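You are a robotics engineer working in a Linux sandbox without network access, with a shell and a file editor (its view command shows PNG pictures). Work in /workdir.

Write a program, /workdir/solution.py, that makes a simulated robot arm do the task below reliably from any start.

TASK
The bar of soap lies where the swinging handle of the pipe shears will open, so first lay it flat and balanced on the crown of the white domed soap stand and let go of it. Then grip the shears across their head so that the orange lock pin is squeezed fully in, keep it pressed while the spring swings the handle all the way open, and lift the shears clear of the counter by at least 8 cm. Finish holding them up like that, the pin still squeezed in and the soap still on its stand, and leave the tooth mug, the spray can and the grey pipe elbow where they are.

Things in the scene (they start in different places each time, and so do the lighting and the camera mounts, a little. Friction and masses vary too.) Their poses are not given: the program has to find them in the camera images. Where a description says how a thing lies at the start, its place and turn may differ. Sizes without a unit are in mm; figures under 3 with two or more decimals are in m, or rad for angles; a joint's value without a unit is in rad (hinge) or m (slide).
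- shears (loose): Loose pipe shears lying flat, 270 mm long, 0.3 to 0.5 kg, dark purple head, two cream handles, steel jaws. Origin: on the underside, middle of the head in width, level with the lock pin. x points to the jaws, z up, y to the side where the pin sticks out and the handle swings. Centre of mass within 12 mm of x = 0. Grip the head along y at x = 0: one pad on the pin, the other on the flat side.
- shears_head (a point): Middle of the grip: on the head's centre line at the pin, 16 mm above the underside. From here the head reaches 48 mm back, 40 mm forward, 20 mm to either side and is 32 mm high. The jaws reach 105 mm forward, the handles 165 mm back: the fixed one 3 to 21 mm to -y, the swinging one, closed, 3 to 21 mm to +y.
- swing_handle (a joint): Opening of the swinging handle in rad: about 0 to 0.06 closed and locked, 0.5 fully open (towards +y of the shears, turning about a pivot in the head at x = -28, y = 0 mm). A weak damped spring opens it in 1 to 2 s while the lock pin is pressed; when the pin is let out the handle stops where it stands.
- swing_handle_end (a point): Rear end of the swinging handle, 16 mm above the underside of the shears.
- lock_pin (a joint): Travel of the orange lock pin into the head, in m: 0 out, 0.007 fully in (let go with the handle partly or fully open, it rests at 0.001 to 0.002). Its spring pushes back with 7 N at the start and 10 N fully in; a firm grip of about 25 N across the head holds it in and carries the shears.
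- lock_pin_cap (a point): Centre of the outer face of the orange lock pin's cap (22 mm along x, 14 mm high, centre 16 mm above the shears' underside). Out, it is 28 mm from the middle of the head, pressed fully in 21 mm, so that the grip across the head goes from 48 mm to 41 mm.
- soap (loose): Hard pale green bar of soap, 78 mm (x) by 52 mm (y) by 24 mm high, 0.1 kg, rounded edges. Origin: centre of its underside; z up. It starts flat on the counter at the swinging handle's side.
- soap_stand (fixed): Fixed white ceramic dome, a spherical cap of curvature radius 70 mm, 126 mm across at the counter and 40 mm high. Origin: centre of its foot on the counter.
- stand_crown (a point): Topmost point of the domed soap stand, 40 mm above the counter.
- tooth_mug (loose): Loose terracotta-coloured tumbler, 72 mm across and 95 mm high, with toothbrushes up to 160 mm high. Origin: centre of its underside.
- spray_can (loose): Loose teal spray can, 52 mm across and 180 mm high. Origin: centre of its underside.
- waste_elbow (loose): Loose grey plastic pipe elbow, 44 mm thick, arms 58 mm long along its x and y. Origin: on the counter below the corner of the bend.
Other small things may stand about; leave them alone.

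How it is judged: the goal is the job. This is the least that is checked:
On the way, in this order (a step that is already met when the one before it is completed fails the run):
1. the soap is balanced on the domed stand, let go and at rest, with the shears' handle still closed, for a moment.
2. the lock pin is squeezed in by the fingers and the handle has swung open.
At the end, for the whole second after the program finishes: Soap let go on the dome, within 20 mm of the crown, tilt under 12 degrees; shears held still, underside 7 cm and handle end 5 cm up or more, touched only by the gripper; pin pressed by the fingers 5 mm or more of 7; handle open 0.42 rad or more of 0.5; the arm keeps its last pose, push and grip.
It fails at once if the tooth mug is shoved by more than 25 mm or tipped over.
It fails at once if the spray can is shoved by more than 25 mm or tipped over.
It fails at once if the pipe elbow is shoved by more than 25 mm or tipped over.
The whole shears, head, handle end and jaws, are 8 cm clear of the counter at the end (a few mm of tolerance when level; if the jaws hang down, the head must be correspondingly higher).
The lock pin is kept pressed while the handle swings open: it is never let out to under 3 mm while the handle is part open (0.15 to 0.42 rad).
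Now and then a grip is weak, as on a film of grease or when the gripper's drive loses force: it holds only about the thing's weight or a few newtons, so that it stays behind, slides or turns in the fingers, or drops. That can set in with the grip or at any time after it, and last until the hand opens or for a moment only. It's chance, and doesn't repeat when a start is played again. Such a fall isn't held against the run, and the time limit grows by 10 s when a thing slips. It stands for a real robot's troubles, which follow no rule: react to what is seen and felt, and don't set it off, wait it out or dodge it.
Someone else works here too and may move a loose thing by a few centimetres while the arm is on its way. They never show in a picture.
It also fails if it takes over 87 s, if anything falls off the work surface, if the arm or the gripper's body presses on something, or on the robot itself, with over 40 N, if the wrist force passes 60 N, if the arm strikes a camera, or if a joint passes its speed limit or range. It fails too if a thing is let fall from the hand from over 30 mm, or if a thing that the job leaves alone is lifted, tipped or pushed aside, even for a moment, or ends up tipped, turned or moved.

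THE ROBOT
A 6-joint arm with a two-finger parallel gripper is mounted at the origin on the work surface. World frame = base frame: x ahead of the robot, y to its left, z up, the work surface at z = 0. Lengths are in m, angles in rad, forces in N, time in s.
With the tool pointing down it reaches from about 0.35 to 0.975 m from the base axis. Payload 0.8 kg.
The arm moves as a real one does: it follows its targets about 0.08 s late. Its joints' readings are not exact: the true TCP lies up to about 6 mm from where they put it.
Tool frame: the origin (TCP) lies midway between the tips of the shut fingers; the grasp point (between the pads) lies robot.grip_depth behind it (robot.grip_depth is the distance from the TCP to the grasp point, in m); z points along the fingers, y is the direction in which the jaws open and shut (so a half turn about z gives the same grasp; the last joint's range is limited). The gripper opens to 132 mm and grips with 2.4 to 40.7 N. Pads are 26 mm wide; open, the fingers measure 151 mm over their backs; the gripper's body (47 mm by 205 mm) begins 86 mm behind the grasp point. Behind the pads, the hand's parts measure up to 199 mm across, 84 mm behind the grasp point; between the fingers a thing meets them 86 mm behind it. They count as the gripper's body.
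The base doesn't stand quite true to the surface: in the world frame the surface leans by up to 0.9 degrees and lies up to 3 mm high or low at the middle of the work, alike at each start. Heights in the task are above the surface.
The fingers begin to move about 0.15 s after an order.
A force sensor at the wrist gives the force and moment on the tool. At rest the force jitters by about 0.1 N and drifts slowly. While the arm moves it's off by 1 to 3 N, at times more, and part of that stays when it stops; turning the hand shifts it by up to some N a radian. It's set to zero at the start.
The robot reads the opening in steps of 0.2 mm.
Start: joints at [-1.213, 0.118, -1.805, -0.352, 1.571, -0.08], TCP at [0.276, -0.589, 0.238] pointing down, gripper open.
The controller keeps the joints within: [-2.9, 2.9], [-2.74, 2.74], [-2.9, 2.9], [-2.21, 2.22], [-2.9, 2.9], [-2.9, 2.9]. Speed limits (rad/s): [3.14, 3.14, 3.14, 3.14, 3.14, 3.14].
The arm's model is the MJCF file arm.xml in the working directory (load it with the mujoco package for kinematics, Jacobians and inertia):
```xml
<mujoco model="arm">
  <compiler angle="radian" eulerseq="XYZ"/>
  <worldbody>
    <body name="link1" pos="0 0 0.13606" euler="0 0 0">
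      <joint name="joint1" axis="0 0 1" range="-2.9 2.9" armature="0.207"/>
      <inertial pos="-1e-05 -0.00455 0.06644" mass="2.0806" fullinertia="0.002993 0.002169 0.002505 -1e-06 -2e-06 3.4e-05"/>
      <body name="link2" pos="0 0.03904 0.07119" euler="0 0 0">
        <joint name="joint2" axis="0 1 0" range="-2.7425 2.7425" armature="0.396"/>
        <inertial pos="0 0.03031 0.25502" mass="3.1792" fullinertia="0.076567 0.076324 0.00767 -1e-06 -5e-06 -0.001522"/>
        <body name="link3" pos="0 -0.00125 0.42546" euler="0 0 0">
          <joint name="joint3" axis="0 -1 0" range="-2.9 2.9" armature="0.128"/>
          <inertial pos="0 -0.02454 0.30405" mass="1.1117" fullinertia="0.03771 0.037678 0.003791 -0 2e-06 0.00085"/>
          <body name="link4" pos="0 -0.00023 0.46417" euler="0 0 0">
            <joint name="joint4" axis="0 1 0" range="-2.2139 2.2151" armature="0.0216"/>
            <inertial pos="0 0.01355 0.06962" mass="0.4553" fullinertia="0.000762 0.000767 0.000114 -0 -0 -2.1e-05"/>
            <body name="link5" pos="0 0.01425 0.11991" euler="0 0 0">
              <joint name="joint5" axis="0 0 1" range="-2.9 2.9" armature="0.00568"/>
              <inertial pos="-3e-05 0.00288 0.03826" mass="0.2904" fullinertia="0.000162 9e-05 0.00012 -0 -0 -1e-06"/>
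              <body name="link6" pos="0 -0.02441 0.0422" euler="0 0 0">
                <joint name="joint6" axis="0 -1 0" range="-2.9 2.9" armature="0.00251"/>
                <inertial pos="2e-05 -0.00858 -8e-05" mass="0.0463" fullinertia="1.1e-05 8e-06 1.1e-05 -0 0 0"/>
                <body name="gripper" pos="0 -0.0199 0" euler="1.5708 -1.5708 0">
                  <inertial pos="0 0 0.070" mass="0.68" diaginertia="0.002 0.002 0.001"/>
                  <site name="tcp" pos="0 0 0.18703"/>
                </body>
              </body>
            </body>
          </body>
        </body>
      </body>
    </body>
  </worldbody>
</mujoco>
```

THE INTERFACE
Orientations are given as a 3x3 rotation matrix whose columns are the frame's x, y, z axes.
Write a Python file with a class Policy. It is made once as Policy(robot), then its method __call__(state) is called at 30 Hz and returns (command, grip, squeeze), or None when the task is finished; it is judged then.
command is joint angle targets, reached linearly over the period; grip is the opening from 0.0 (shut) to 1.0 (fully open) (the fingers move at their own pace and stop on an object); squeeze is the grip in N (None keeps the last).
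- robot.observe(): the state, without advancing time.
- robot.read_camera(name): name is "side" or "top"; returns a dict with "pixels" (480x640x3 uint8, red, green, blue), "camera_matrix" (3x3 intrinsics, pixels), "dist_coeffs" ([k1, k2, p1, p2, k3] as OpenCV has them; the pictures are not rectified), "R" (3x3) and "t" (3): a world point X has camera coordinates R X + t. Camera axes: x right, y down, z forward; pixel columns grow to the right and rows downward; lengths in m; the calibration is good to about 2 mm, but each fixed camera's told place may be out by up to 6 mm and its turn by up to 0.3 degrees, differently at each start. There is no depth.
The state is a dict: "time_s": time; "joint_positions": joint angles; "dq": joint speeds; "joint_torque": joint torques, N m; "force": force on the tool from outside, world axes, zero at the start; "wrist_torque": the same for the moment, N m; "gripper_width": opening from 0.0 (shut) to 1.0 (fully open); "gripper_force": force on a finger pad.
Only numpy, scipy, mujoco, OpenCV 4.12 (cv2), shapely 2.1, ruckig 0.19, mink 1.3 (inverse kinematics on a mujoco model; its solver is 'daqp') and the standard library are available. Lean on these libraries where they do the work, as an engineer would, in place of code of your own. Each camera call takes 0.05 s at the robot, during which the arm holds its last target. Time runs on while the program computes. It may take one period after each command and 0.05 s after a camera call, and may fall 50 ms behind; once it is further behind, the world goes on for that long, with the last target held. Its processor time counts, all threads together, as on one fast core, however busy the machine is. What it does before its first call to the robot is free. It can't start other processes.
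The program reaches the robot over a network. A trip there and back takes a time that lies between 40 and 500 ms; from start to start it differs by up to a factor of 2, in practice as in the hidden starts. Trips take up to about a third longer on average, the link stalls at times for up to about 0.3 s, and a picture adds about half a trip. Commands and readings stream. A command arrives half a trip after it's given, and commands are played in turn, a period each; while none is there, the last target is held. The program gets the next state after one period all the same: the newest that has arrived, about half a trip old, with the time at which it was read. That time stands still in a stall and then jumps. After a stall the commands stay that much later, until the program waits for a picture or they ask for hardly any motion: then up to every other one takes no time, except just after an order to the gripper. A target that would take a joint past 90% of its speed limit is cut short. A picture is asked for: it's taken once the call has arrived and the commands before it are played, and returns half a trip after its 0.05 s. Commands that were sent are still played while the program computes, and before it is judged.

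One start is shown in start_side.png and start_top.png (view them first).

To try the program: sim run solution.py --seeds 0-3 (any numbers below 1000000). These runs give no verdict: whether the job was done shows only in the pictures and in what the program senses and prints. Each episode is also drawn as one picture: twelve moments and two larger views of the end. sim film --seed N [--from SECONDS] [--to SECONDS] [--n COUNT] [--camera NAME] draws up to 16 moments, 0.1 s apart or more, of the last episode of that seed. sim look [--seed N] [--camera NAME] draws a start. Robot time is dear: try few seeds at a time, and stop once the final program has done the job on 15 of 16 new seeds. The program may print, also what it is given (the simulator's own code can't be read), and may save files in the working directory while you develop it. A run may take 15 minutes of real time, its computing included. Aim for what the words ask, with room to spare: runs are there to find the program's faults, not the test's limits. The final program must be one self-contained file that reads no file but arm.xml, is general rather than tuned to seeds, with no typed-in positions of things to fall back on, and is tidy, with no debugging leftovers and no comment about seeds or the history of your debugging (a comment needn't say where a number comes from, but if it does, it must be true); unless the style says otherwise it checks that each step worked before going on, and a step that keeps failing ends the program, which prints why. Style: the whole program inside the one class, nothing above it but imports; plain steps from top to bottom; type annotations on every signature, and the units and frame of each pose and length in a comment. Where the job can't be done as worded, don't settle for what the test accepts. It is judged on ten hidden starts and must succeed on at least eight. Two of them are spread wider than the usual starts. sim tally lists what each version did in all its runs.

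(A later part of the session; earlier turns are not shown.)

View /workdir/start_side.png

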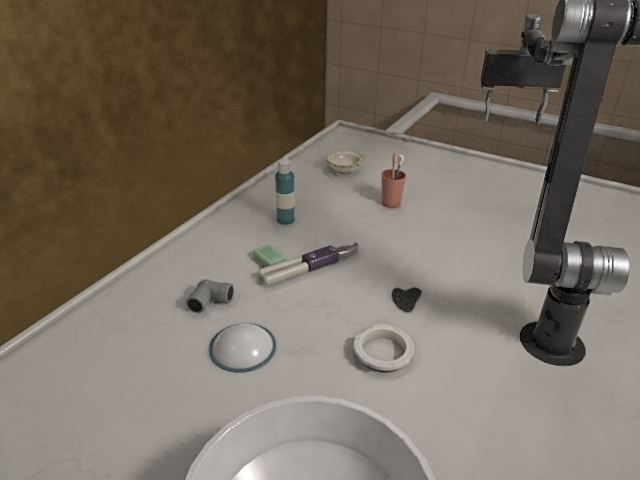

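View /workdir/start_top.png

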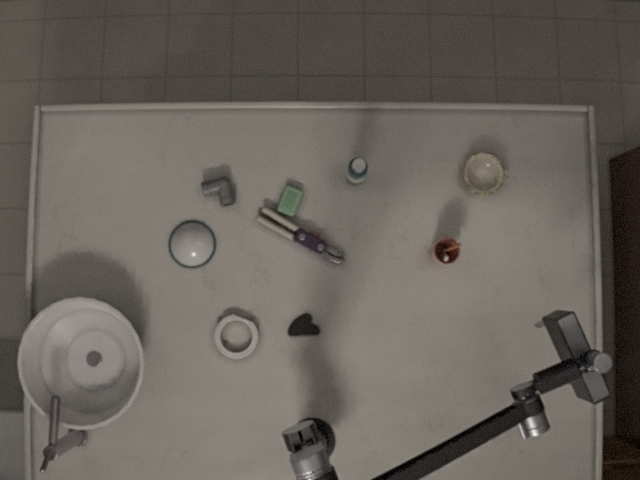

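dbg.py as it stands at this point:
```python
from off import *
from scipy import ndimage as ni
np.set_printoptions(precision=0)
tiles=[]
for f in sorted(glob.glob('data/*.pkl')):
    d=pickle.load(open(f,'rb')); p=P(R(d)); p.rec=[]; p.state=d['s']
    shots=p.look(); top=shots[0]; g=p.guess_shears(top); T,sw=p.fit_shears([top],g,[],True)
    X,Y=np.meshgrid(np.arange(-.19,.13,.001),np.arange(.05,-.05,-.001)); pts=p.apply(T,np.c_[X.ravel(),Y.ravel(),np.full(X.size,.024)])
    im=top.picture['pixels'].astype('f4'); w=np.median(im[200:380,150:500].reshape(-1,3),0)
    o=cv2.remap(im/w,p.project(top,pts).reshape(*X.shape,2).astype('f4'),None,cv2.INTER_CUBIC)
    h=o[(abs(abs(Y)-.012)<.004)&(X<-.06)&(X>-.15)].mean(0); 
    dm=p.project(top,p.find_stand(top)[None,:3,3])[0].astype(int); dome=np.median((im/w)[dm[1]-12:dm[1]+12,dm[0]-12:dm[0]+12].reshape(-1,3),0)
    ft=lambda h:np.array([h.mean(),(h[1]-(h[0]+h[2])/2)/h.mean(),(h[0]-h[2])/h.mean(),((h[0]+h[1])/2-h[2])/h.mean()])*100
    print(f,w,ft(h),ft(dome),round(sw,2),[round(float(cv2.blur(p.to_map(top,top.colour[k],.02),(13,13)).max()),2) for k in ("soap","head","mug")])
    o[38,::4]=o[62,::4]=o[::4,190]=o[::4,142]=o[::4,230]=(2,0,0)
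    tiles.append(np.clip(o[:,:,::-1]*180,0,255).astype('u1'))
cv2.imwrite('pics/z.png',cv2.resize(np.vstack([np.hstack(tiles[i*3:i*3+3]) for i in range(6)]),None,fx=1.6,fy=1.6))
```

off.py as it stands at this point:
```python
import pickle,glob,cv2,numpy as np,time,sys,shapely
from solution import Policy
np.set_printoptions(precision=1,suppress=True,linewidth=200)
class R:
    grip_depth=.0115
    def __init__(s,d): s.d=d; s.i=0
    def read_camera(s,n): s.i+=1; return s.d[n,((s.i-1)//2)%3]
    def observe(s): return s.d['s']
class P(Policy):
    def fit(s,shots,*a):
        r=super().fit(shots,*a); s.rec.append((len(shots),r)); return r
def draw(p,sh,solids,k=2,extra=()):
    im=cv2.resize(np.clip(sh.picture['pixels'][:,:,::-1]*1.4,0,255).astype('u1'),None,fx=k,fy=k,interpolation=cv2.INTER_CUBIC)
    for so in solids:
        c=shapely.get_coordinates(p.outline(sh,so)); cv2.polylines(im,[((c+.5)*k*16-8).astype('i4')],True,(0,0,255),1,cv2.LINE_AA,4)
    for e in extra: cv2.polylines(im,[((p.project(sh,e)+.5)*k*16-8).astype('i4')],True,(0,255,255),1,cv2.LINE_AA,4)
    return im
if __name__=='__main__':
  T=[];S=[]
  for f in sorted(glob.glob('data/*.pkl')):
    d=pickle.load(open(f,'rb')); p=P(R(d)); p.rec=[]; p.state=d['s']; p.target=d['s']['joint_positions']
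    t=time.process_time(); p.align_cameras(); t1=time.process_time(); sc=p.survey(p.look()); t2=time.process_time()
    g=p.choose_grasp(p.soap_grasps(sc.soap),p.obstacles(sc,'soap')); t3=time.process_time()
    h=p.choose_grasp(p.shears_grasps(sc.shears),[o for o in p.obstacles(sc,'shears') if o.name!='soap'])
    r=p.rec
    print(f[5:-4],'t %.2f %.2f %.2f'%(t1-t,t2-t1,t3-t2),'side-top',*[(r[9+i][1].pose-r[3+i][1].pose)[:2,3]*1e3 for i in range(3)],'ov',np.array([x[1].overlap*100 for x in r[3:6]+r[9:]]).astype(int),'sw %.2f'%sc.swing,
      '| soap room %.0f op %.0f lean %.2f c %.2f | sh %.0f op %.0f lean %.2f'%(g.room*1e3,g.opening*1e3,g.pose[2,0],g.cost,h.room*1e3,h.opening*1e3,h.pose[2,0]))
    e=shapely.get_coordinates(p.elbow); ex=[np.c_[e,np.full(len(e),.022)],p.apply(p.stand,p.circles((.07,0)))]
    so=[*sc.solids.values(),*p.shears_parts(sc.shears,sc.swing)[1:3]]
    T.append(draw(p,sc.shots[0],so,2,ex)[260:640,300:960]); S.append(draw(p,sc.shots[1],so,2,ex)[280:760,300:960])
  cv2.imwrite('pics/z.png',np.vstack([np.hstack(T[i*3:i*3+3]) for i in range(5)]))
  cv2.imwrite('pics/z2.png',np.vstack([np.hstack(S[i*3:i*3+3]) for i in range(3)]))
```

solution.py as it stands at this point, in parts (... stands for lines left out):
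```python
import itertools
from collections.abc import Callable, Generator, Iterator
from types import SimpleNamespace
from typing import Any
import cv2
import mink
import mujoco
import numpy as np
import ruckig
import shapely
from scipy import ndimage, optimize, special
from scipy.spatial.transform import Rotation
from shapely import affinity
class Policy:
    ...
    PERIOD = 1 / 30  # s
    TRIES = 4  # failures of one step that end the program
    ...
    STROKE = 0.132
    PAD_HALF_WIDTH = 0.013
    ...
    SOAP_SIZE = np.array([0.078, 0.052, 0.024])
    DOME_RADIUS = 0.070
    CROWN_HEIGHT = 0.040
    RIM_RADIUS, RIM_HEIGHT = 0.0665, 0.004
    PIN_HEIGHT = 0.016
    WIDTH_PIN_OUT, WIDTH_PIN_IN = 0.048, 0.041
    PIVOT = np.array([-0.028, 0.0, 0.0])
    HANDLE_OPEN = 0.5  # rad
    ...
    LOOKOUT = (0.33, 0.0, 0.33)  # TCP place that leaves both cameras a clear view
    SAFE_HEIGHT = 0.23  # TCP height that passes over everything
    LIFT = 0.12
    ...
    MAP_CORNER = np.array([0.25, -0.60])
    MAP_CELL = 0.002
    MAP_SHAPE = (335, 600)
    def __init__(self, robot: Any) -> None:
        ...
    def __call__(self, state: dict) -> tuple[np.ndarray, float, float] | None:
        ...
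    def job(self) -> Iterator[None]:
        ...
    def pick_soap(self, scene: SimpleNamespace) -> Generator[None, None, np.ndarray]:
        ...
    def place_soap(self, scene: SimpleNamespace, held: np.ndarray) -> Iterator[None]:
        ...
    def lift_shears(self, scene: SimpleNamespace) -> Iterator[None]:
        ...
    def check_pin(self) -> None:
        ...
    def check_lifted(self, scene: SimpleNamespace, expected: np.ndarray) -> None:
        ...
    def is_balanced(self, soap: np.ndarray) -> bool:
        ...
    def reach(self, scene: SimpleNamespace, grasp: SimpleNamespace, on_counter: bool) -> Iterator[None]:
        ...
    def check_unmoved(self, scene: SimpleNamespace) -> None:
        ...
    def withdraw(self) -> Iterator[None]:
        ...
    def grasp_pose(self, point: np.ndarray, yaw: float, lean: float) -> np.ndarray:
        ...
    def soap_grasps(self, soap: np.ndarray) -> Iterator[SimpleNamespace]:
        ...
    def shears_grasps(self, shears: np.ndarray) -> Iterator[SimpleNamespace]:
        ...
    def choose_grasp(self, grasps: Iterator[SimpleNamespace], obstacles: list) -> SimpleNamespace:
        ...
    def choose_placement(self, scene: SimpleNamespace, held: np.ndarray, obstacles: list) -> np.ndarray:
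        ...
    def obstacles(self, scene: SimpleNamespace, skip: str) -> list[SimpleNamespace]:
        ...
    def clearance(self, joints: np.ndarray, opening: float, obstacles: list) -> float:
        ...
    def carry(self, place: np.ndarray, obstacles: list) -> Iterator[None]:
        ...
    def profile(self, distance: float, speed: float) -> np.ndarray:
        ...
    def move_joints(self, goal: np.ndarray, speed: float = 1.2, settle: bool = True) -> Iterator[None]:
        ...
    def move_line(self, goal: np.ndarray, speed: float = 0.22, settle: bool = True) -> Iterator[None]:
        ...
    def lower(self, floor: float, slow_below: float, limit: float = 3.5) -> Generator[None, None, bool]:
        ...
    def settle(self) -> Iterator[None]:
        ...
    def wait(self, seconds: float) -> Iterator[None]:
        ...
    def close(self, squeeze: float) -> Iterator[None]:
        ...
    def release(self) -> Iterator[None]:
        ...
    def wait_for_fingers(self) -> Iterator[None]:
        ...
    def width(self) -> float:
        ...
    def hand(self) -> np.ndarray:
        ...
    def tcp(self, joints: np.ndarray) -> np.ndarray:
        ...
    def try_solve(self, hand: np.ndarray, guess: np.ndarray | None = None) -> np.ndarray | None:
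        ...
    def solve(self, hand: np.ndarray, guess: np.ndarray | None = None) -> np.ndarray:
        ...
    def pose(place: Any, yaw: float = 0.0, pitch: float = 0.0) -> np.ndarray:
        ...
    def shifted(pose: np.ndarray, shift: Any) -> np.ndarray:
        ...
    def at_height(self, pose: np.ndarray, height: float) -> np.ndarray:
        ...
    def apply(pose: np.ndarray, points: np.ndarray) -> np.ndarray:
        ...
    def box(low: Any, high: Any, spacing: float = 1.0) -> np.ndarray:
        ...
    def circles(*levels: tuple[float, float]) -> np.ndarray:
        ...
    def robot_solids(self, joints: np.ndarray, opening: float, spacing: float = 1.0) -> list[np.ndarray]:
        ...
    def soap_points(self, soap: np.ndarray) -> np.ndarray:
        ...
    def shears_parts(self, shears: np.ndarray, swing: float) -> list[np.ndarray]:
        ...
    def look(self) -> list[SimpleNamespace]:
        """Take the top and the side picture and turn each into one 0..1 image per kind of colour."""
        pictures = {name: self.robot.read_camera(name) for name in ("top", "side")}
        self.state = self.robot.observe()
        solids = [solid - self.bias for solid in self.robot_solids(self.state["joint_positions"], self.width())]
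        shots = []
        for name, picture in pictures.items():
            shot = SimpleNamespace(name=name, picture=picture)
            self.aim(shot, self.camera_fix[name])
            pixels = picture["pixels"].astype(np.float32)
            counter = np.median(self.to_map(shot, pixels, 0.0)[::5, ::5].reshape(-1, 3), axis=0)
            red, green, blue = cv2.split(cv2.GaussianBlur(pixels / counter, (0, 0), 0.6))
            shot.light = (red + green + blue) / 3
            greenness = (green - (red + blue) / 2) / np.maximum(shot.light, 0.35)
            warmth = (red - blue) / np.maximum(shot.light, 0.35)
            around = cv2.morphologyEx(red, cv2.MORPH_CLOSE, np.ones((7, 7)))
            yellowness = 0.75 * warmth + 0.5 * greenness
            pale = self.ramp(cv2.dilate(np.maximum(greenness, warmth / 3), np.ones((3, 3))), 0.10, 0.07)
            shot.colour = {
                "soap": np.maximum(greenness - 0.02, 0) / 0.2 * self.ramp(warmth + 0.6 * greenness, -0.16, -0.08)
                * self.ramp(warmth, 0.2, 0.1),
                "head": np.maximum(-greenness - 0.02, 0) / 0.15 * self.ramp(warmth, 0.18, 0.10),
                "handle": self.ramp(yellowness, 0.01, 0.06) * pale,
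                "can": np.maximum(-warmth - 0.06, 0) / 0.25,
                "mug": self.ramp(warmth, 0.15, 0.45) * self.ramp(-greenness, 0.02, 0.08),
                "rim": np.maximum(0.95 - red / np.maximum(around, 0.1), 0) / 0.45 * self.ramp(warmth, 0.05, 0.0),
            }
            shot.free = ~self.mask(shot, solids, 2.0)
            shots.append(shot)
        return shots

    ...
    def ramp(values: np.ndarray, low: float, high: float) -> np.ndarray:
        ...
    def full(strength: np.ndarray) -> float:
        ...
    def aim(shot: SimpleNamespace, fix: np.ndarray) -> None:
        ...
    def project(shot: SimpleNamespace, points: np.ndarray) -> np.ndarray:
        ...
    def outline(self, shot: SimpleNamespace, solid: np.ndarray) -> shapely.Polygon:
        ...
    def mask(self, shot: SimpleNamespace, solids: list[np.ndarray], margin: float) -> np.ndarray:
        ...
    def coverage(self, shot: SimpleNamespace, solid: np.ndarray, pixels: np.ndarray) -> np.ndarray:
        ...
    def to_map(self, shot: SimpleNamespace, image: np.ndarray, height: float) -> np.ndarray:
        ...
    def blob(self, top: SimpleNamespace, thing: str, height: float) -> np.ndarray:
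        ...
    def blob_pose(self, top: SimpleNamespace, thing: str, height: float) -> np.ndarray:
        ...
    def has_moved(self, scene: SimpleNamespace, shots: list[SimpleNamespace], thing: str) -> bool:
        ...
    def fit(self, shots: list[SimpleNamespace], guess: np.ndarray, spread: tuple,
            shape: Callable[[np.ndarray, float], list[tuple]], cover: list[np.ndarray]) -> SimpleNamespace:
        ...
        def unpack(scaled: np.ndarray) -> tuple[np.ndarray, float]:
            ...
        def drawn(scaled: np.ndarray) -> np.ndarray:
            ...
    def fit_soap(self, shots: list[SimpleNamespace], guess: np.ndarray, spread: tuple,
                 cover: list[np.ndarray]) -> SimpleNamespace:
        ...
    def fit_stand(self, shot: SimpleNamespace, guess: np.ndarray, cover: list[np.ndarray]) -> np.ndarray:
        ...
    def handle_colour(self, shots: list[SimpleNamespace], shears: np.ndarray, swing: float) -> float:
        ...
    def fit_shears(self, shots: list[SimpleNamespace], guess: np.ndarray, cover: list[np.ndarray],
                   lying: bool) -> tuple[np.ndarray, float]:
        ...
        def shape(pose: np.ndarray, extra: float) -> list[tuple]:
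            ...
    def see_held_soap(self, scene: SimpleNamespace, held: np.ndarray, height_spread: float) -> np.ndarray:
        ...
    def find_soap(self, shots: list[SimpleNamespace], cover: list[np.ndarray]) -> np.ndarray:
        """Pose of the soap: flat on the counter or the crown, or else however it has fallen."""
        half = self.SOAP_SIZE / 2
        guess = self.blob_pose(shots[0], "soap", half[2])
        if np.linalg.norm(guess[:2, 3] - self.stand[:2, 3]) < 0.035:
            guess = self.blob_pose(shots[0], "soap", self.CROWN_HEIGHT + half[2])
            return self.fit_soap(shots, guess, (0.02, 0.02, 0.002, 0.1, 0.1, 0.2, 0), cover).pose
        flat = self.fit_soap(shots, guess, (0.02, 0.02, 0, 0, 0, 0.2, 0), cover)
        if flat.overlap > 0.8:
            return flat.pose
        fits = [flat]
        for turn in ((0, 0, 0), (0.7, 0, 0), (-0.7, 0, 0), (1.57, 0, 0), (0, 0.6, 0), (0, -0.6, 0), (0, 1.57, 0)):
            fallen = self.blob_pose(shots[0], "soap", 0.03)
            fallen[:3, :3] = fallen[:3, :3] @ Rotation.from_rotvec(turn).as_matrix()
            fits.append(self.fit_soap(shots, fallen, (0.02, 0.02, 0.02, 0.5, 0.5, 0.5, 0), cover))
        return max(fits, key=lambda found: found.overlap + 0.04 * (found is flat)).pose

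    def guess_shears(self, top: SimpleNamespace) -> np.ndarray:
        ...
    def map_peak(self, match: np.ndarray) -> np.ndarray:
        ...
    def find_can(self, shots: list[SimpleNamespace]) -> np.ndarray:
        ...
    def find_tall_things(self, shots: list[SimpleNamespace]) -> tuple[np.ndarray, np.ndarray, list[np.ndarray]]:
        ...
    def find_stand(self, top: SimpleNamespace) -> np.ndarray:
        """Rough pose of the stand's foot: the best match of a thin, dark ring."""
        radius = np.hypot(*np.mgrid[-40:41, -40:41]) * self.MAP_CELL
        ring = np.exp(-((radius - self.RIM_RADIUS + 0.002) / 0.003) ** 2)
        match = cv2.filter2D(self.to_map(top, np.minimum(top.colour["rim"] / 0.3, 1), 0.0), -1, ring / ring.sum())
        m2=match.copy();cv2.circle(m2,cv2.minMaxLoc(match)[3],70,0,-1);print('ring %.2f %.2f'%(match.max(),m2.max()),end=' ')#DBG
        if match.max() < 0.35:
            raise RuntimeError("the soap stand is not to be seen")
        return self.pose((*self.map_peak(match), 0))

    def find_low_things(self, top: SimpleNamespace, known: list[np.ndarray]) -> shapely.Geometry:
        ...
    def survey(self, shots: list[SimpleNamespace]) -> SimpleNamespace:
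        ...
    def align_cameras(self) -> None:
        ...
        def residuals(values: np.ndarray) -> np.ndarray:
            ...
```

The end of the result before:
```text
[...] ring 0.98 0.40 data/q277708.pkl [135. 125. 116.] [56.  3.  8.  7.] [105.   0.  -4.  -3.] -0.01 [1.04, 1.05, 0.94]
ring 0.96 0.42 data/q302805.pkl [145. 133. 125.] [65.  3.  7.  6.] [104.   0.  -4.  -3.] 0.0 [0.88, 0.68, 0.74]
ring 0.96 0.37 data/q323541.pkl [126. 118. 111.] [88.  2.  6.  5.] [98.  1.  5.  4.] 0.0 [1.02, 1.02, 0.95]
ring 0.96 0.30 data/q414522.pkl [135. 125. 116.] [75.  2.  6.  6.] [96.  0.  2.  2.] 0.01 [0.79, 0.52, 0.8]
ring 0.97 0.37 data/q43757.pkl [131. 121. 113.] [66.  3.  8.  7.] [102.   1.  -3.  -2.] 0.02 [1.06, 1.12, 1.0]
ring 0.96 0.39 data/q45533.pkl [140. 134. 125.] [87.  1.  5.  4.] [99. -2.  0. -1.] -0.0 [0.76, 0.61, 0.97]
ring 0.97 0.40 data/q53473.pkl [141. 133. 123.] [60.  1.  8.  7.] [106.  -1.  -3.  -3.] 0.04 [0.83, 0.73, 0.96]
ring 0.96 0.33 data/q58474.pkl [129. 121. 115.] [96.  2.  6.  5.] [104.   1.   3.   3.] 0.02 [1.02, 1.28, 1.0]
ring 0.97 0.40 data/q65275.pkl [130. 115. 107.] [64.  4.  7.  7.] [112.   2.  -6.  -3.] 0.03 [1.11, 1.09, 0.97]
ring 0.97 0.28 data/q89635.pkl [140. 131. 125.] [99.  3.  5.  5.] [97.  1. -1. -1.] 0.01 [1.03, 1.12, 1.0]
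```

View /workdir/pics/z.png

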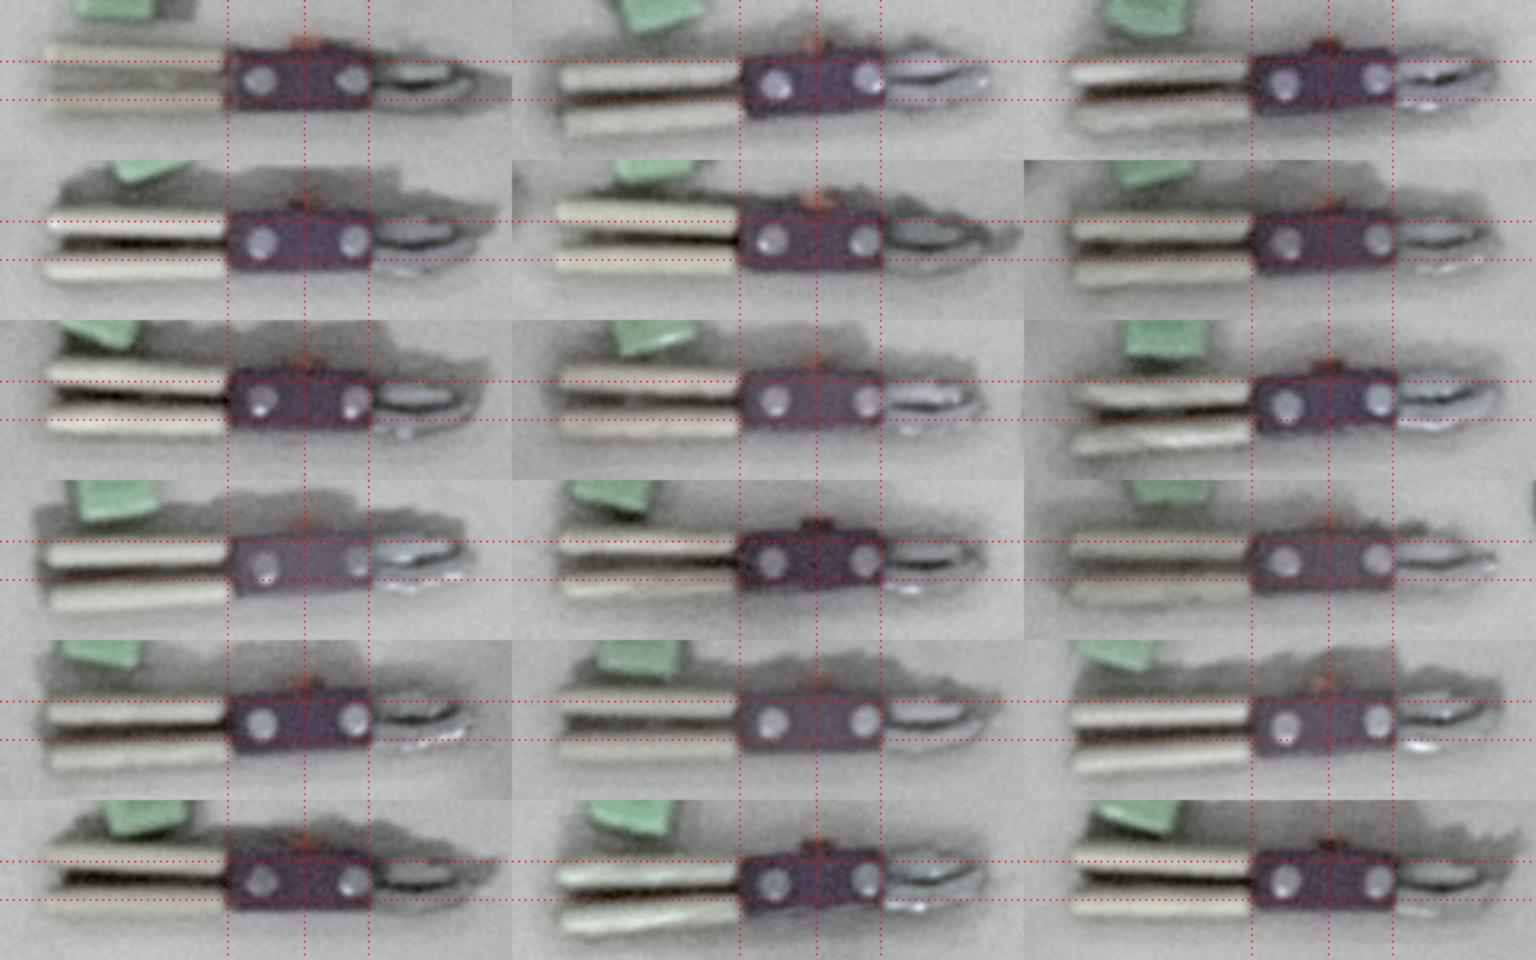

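```bash
cd /workdir; sed -i '/#DBG/d' solution.py; python - <<'E'
s=open('solution.py').read()
s=s.replace('''            yellowness = 0.75 * warmth + 0.5 * greenness
''','''            yellowness = (red + green) / 2 - blue
            tint = cv2.medianBlur((128 + 500 * yellowness).clip(0, 255).astype(np.uint8), 61)
            yellowness -= (tint - np.float32(127.5)) / 500
''').replace('self.ramp(yellowness, 0.01, 0.06) * pale','np.clip(yellowness - 0.005, 0, 0.06) / 0.04 * pale').replace("match.max() < 0.35","match.max() < 0.6")
s=s.replace("flat.overlap > 0.8","flat.overlap > 0.75")
open('solution.py','w').write(s)
s=open('off.py').read()
s=s.replace("e=shapely.get_coordinates(p.elbow); ex=[np.c_[e,np.full(len(e),.022)],p.apply(p.stand,p.circles((.07,0)))]","ex=[np.c_[e,np.full(len(e),.022)] for e in map(shapely.get_coordinates,shapely.get_parts(sc.low))]+[p.apply(p.stand,p.circles((.07,0)))]").replace("r=p.rec","r=p.rec[1:]")
open('off.py','w').write(s)
E
OMP_NUM_THREADS=1 OPENBLAS_NUM_THREADS=1 python off.py
```

View /workdir/pics/z.png

View /workdir/pics/z2.png

```text
p00 t 0.37 0.42 0.01 side-top [ 0.7 -7.7] [ 2.3 -9.6] [ 1.4 -7.9] ov [50 75 92 50 80 90 69 77 90] sw 0.04 | soap room 20 op 92 lean -0.00 c 0.00 | sh 20 op 88 lean -0.00
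p01 t 0.48 0.45 0.09 side-top [-1.6 10.2] [-5.1  8.9] [-9.6 13.2] ov [50 67 90 57 78 92 67 72 89] sw -0.04 | soap room 20 op 92 lean 0.56 c 0.18 | sh 20 op 88 lean -0.00
q125739 t 0.43 0.51 0.01 side-top [ 6.4 -4.1] [ 6.1 -0.3] [ 2.3 -0.2] ov [49 66 93 62 78 91 63 71 91] sw 0.01 | soap room 20 op 92 lean -0.00 c 0.00 | sh 20 op 88 lean -0.00
q157198 t 0.46 0.52 0.01 side-top [-7.3 20.8] [-7.5 12.4] [-11.4  14.2] ov [49 70 85 57 70 89 66 69 88] sw 0.08 | soap room 20 op 92 lean -0.00 c 0.00 | sh 20 op 88 lean -0.00
q16562 t 0.44 0.48 0.01 side-top [ 6.6 -4.8] [ 7.4 -7.5] [ 7.1 -6.1] ov [49 76 89 56 72 92 69 74 90] sw 0.05 | soap room 20 op 92 lean -0.00 c 0.00 | sh 20 op 88 lean -0.00
q172560 t 0.46 0.51 0.51 side-top [0.8 2.6] [-1.5  3.7] [-1.9  5.1] ov [51 72 92 63 83 91 64 77 91] sw 0.00 | soap room 7 op 74 lean -0.56 c 0.18 | sh 10 op 70 lean -0.72
q245586 t 0.39 0.45 0.61 side-top [ 1.3 -4.5] [ 0.7 -0.7] [-0.5  2.1] ov [50 73 89 62 83 92 74 77 89] sw 0.03 | soap room 6 op 82 lean -0.39 c 0.12 | sh 20 op 88 lean -0.00
q272374 t 0.46 0.47 0.33 side-top [8.3 4.2] [8.5 0.7] [6.  3.1] ov [51 74 90 49 81 92 58 77 91] sw 0.01 | soap room 15 op 82 lean 0.39 c 0.12 | sh 20 op 88 lean -0.39
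q277708 t 0.60 0.54 0.46 side-top [-1.2 -8.1] [-1.8 -9.8] [-0.4 -9. ] ov [49 67 92 55 75 89 58 70 89] sw 0.01 | soap room 15 op 82 lean 0.56 c 0.30 | sh 20 op 88 lean -0.00
q302805 t 0.49 0.53 0.01 side-top [  9.3 -12.1] [  9.8 -11.9] [ 10.8 -12.5] ov [52 66 89 53 80 92 64 72 89] sw 0.00 | soap room 20 op 92 lean -0.00 c 0.00 | sh 20 op 88 lean -0.00
q323541 t 0.46 0.45 0.30 side-top [ 7.3 -6.4] [ 8.7 -6.3] [10.8 -3.4] ov [50 75 90 54 83 93 60 78 91] sw -0.00 | soap room 16 op 92 lean -0.20 c 0.18 | sh 20 op 88 lean -0.00
q414522 t 0.44 0.41 0.04 side-top [ 1.5 -2.4] [ 3.1 -1.5] [ 1.6 -0.4] ov [52 73 92 50 82 92 57 77 92] sw 0.01 | soap room 20 op 92 lean 0.39 c 0.12 | sh 20 op 88 lean -0.64
q43757 t 0.46 0.47 0.01 side-top [15.8 -3.4] [16.4 -5.2] [15.7 -0.8] ov [50 69 89 55 78 93 61 71 90] sw 0.00 | soap room 20 op 92 lean -0.00 c 0.00 | sh 20 op 88 lean -0.00
q45533 t 0.44 0.45 0.01 side-top [ 2.9 -4.9] [-0.   0.1] [-2.2  0.9] ov [50 71 89 63 83 92 70 77 90] sw -0.00 | soap room 20 op 92 lean -0.00 c 0.00 | sh 20 op 88 lean -0.00
q53473 t 0.42 0.53 0.01 side-top [ -9.4 -10.3] [-10.3  -7.4] [-11.7  -5.5] ov [50 64 90 63 84 93 68 73 90] sw 0.00 | soap room 20 op 92 lean -0.00 c 0.00 | sh 20 op 88 lean -0.00
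q58474 t 0.48 0.41 0.01 side-top [11.  -3.8] [11.6 -4.7] [ 9.7 -2.1] ov [51 74 87 62 79 92 70 76 89] sw 0.01 | soap room 20 op 92 lean -0.00 c 0.00 | sh 20 op 88 lean -0.00
q65275 t 0.40 0.52 0.01 side-top [ 5.3 -4.4] [ 2.5 -0.6] [ 2.2 -1.3] ov [50 66 91 61 81 92 70 72 90] sw 0.04 | soap room 20 op 92 lean -0.00 c 0.00 | sh 20 op 88 lean -0.00
q89635 t 0.47 0.47 0.01 side-top [ 7.4 -9.1] [ 6.  -7.8] [ 4.9 -4.6] ov [51 71 90 51 83 92 71 77 89] sw -0.01 | soap room 20 op 92 lean -0.00 c 0.00 | sh 20 op 88 lean -0.39
```

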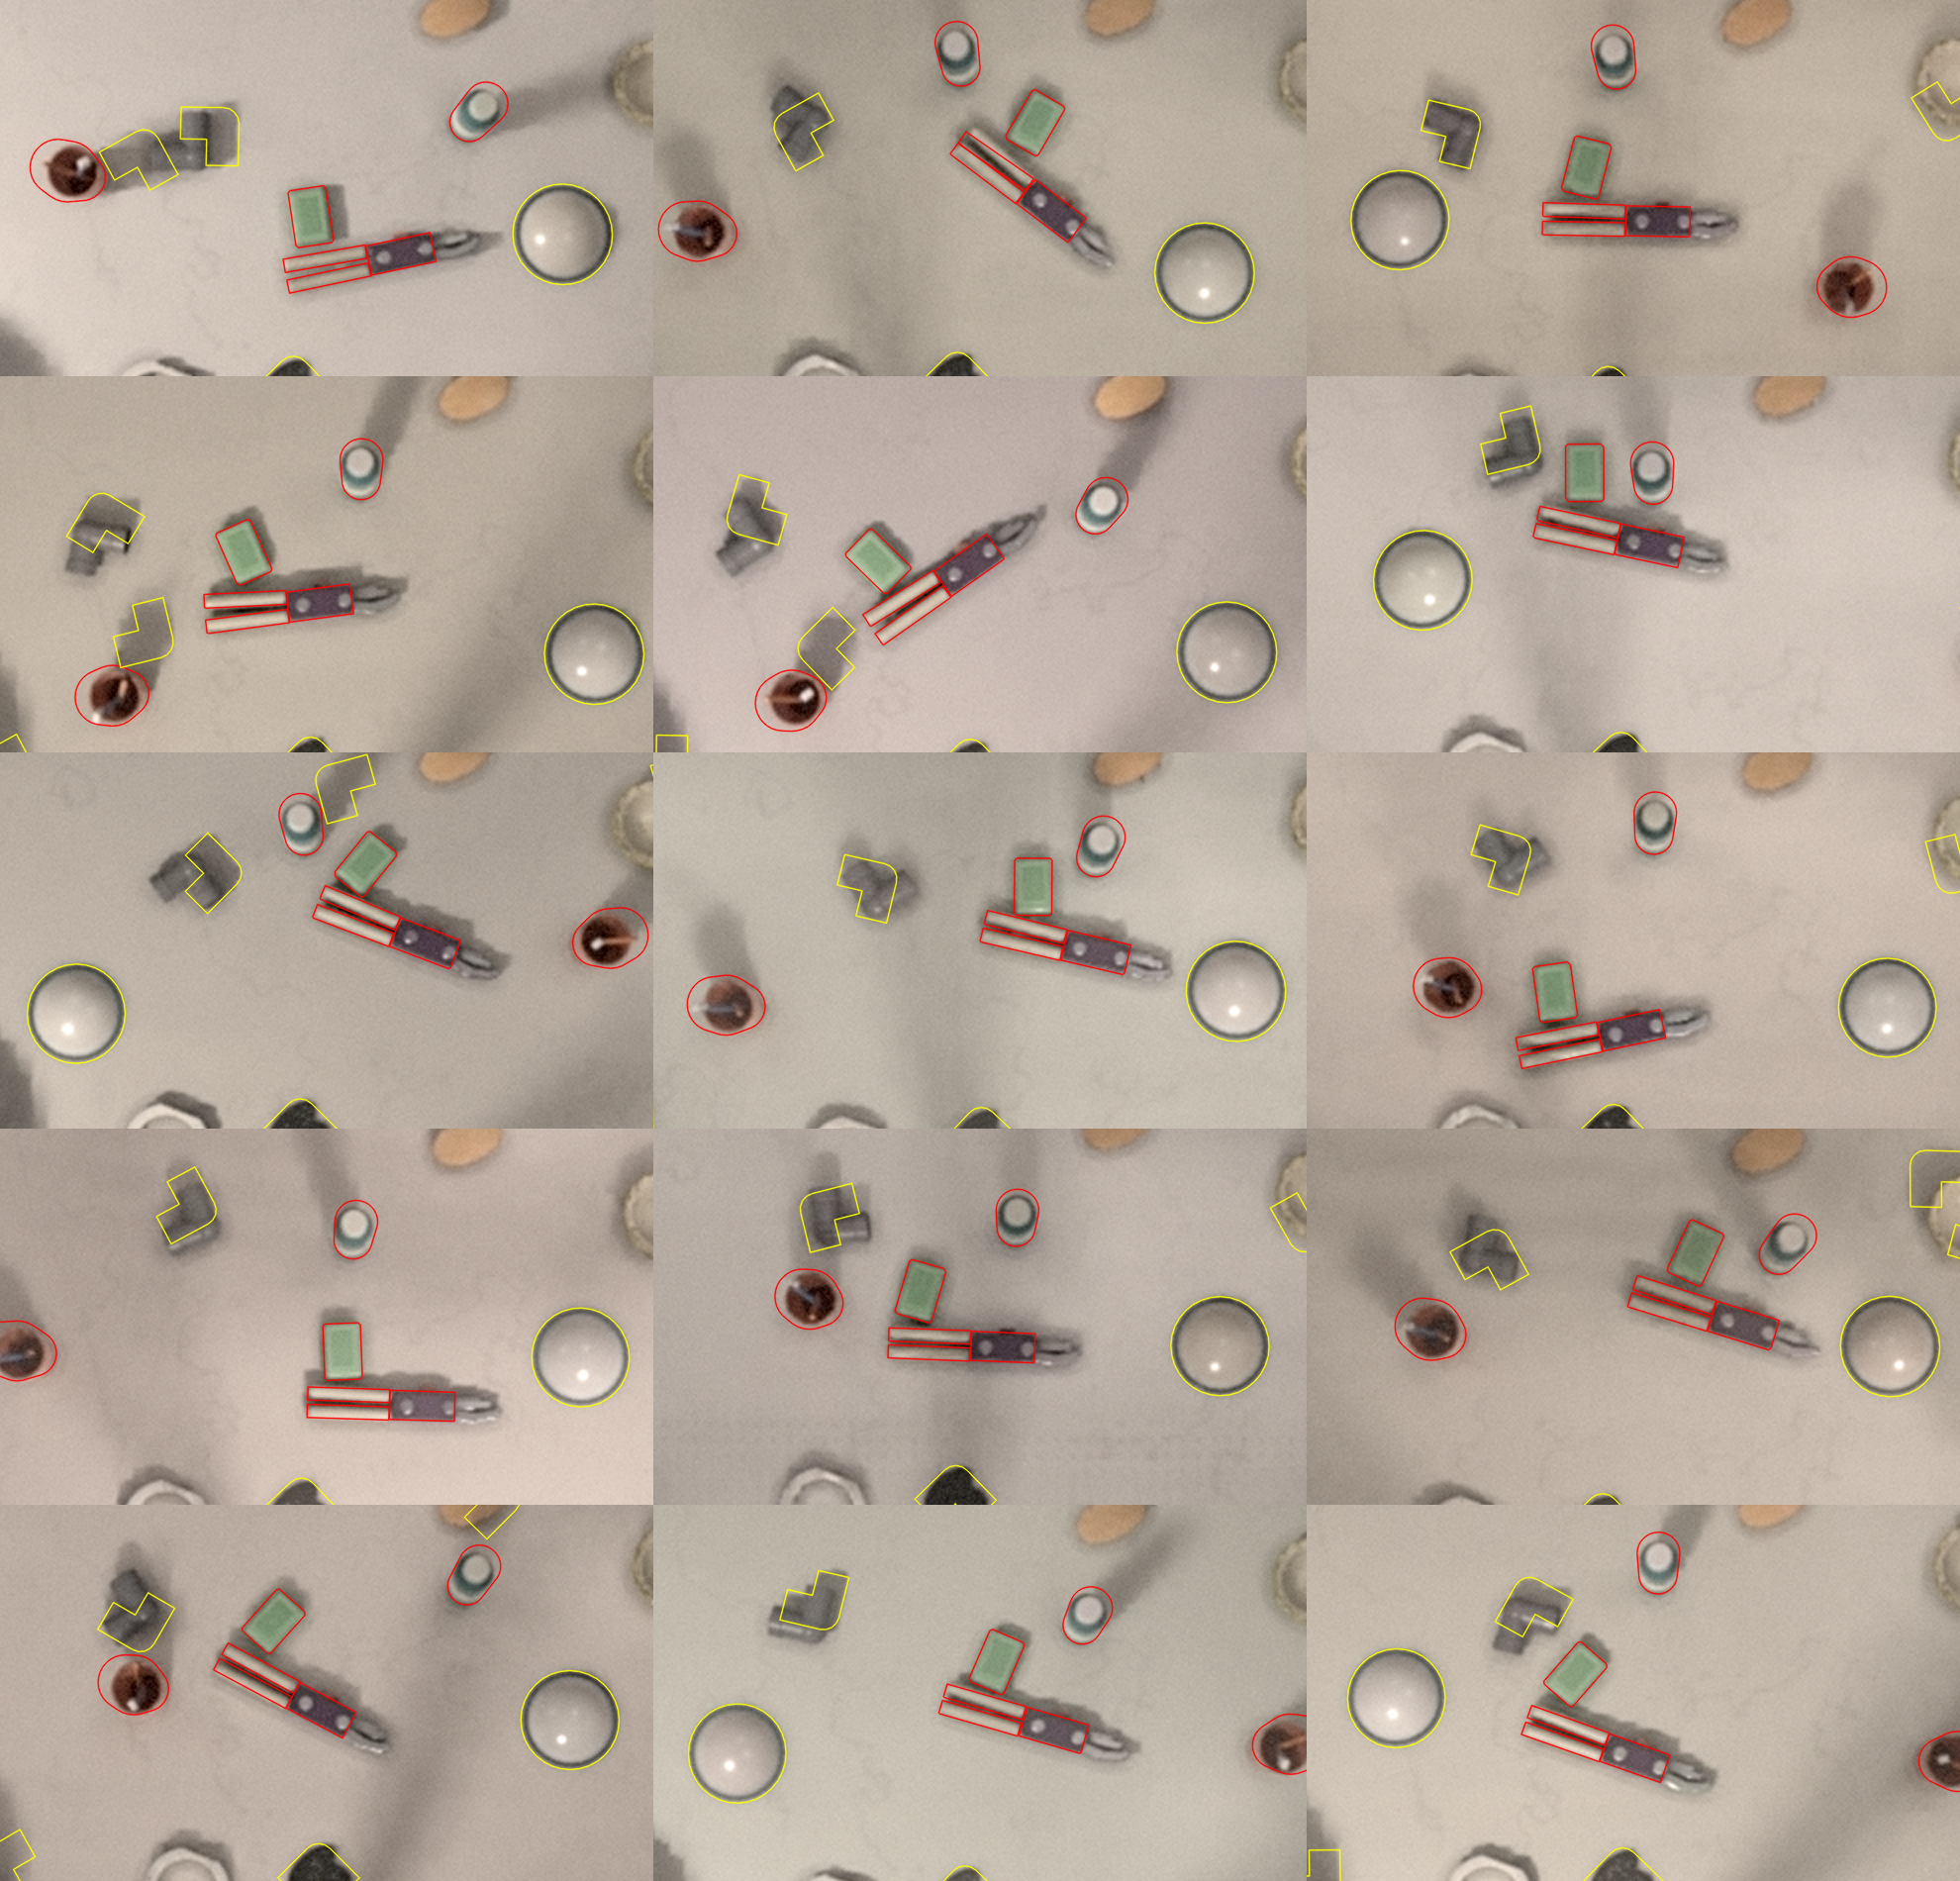

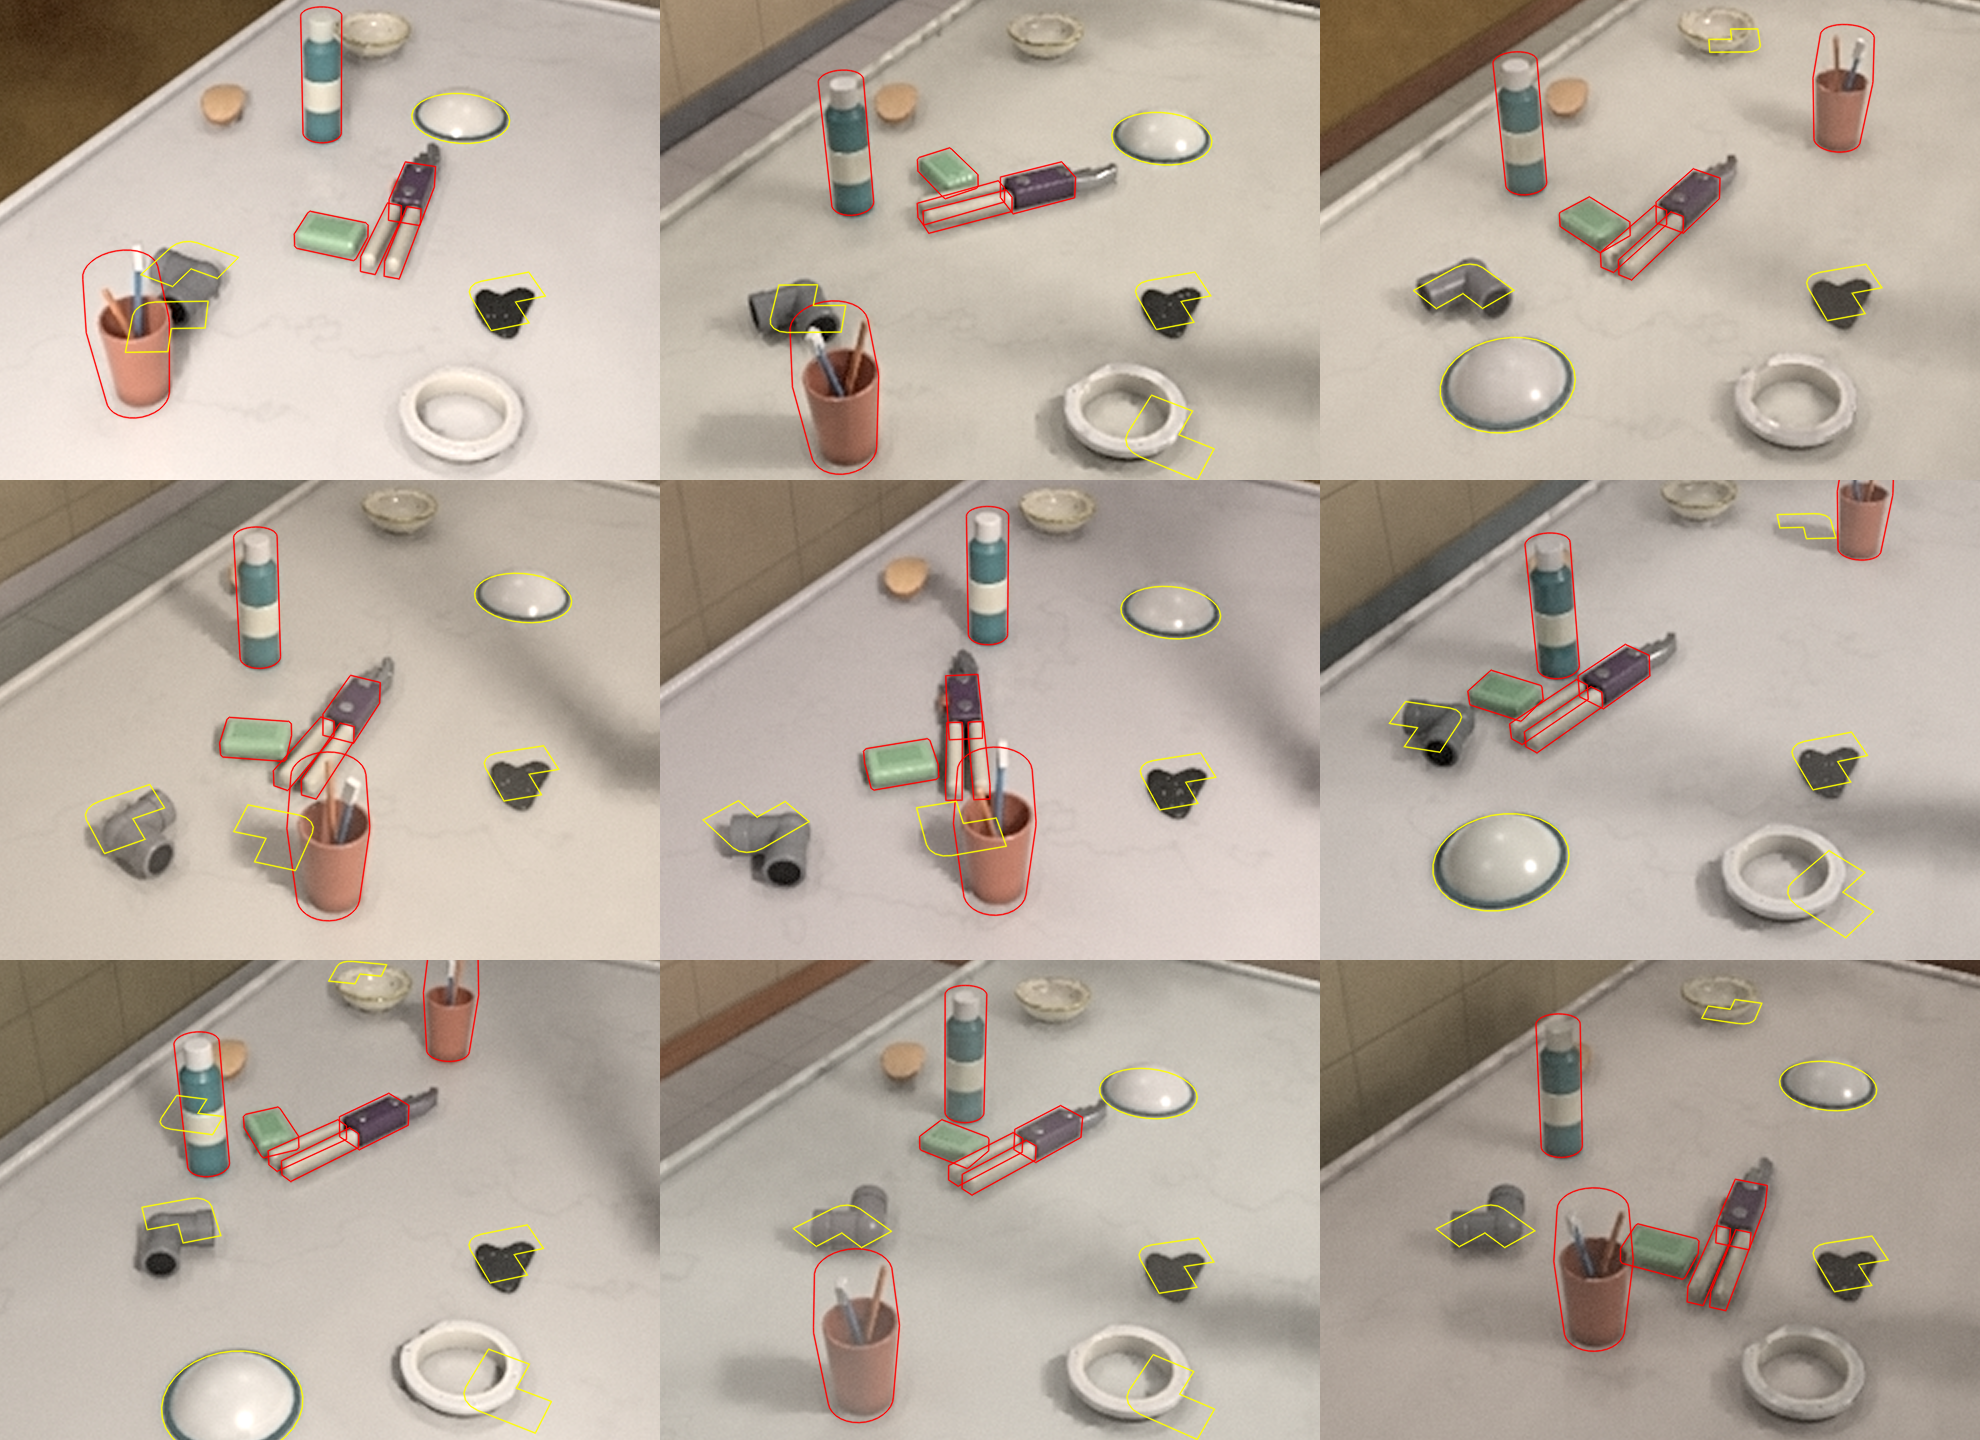

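```bash
cd /workdir; cat > dbg.py <<'E'
from off import *
tiles=[]
for f in sorted(glob.glob('data/*.pkl')):
    d=pickle.load(open(f,'rb')); p=P(R(d)); p.rec=[]; p.state=d['s']; p.align_cameras()
    shots=p.look(); sc=p.survey(shots)
    c=min([np.array(g.centroid.coords[0]) for g in shapely.get_parts(sc.low)],key=lambda c:np.hypot(*(c-(.72,.18))))
    i,j=((c-p.MAP_CORNER)/.002).astype(int); t=[]
    for sh in shots:
        im=sh.picture['pixels']; n=cv2.GaussianBlur(im.astype('f4'),(0,0),.7); n=p.to_map(sh,n,.022)
        w=np.median(n[i-60:i+60,j-60:j+60].reshape(-1,3),0); n=(n/w)[i-45:i+45,j-45:j+45]; m=n.mean(2,keepdims=True)
        t+= [n[:,:,::-1]*180,128+(n/m-1)[:,:,::-1]*2500]
    tiles.append(np.hstack(t).clip(0,255).astype('u1'))
cv2.imwrite('pics/z.png',cv2.resize(np.vstack([np.hstack(tiles[i*3:i*3+3]) for i in range(6)]),None,fx=1.8,fy=1.8))
E
python dbg.py
```

View /workdir/pics/z.png

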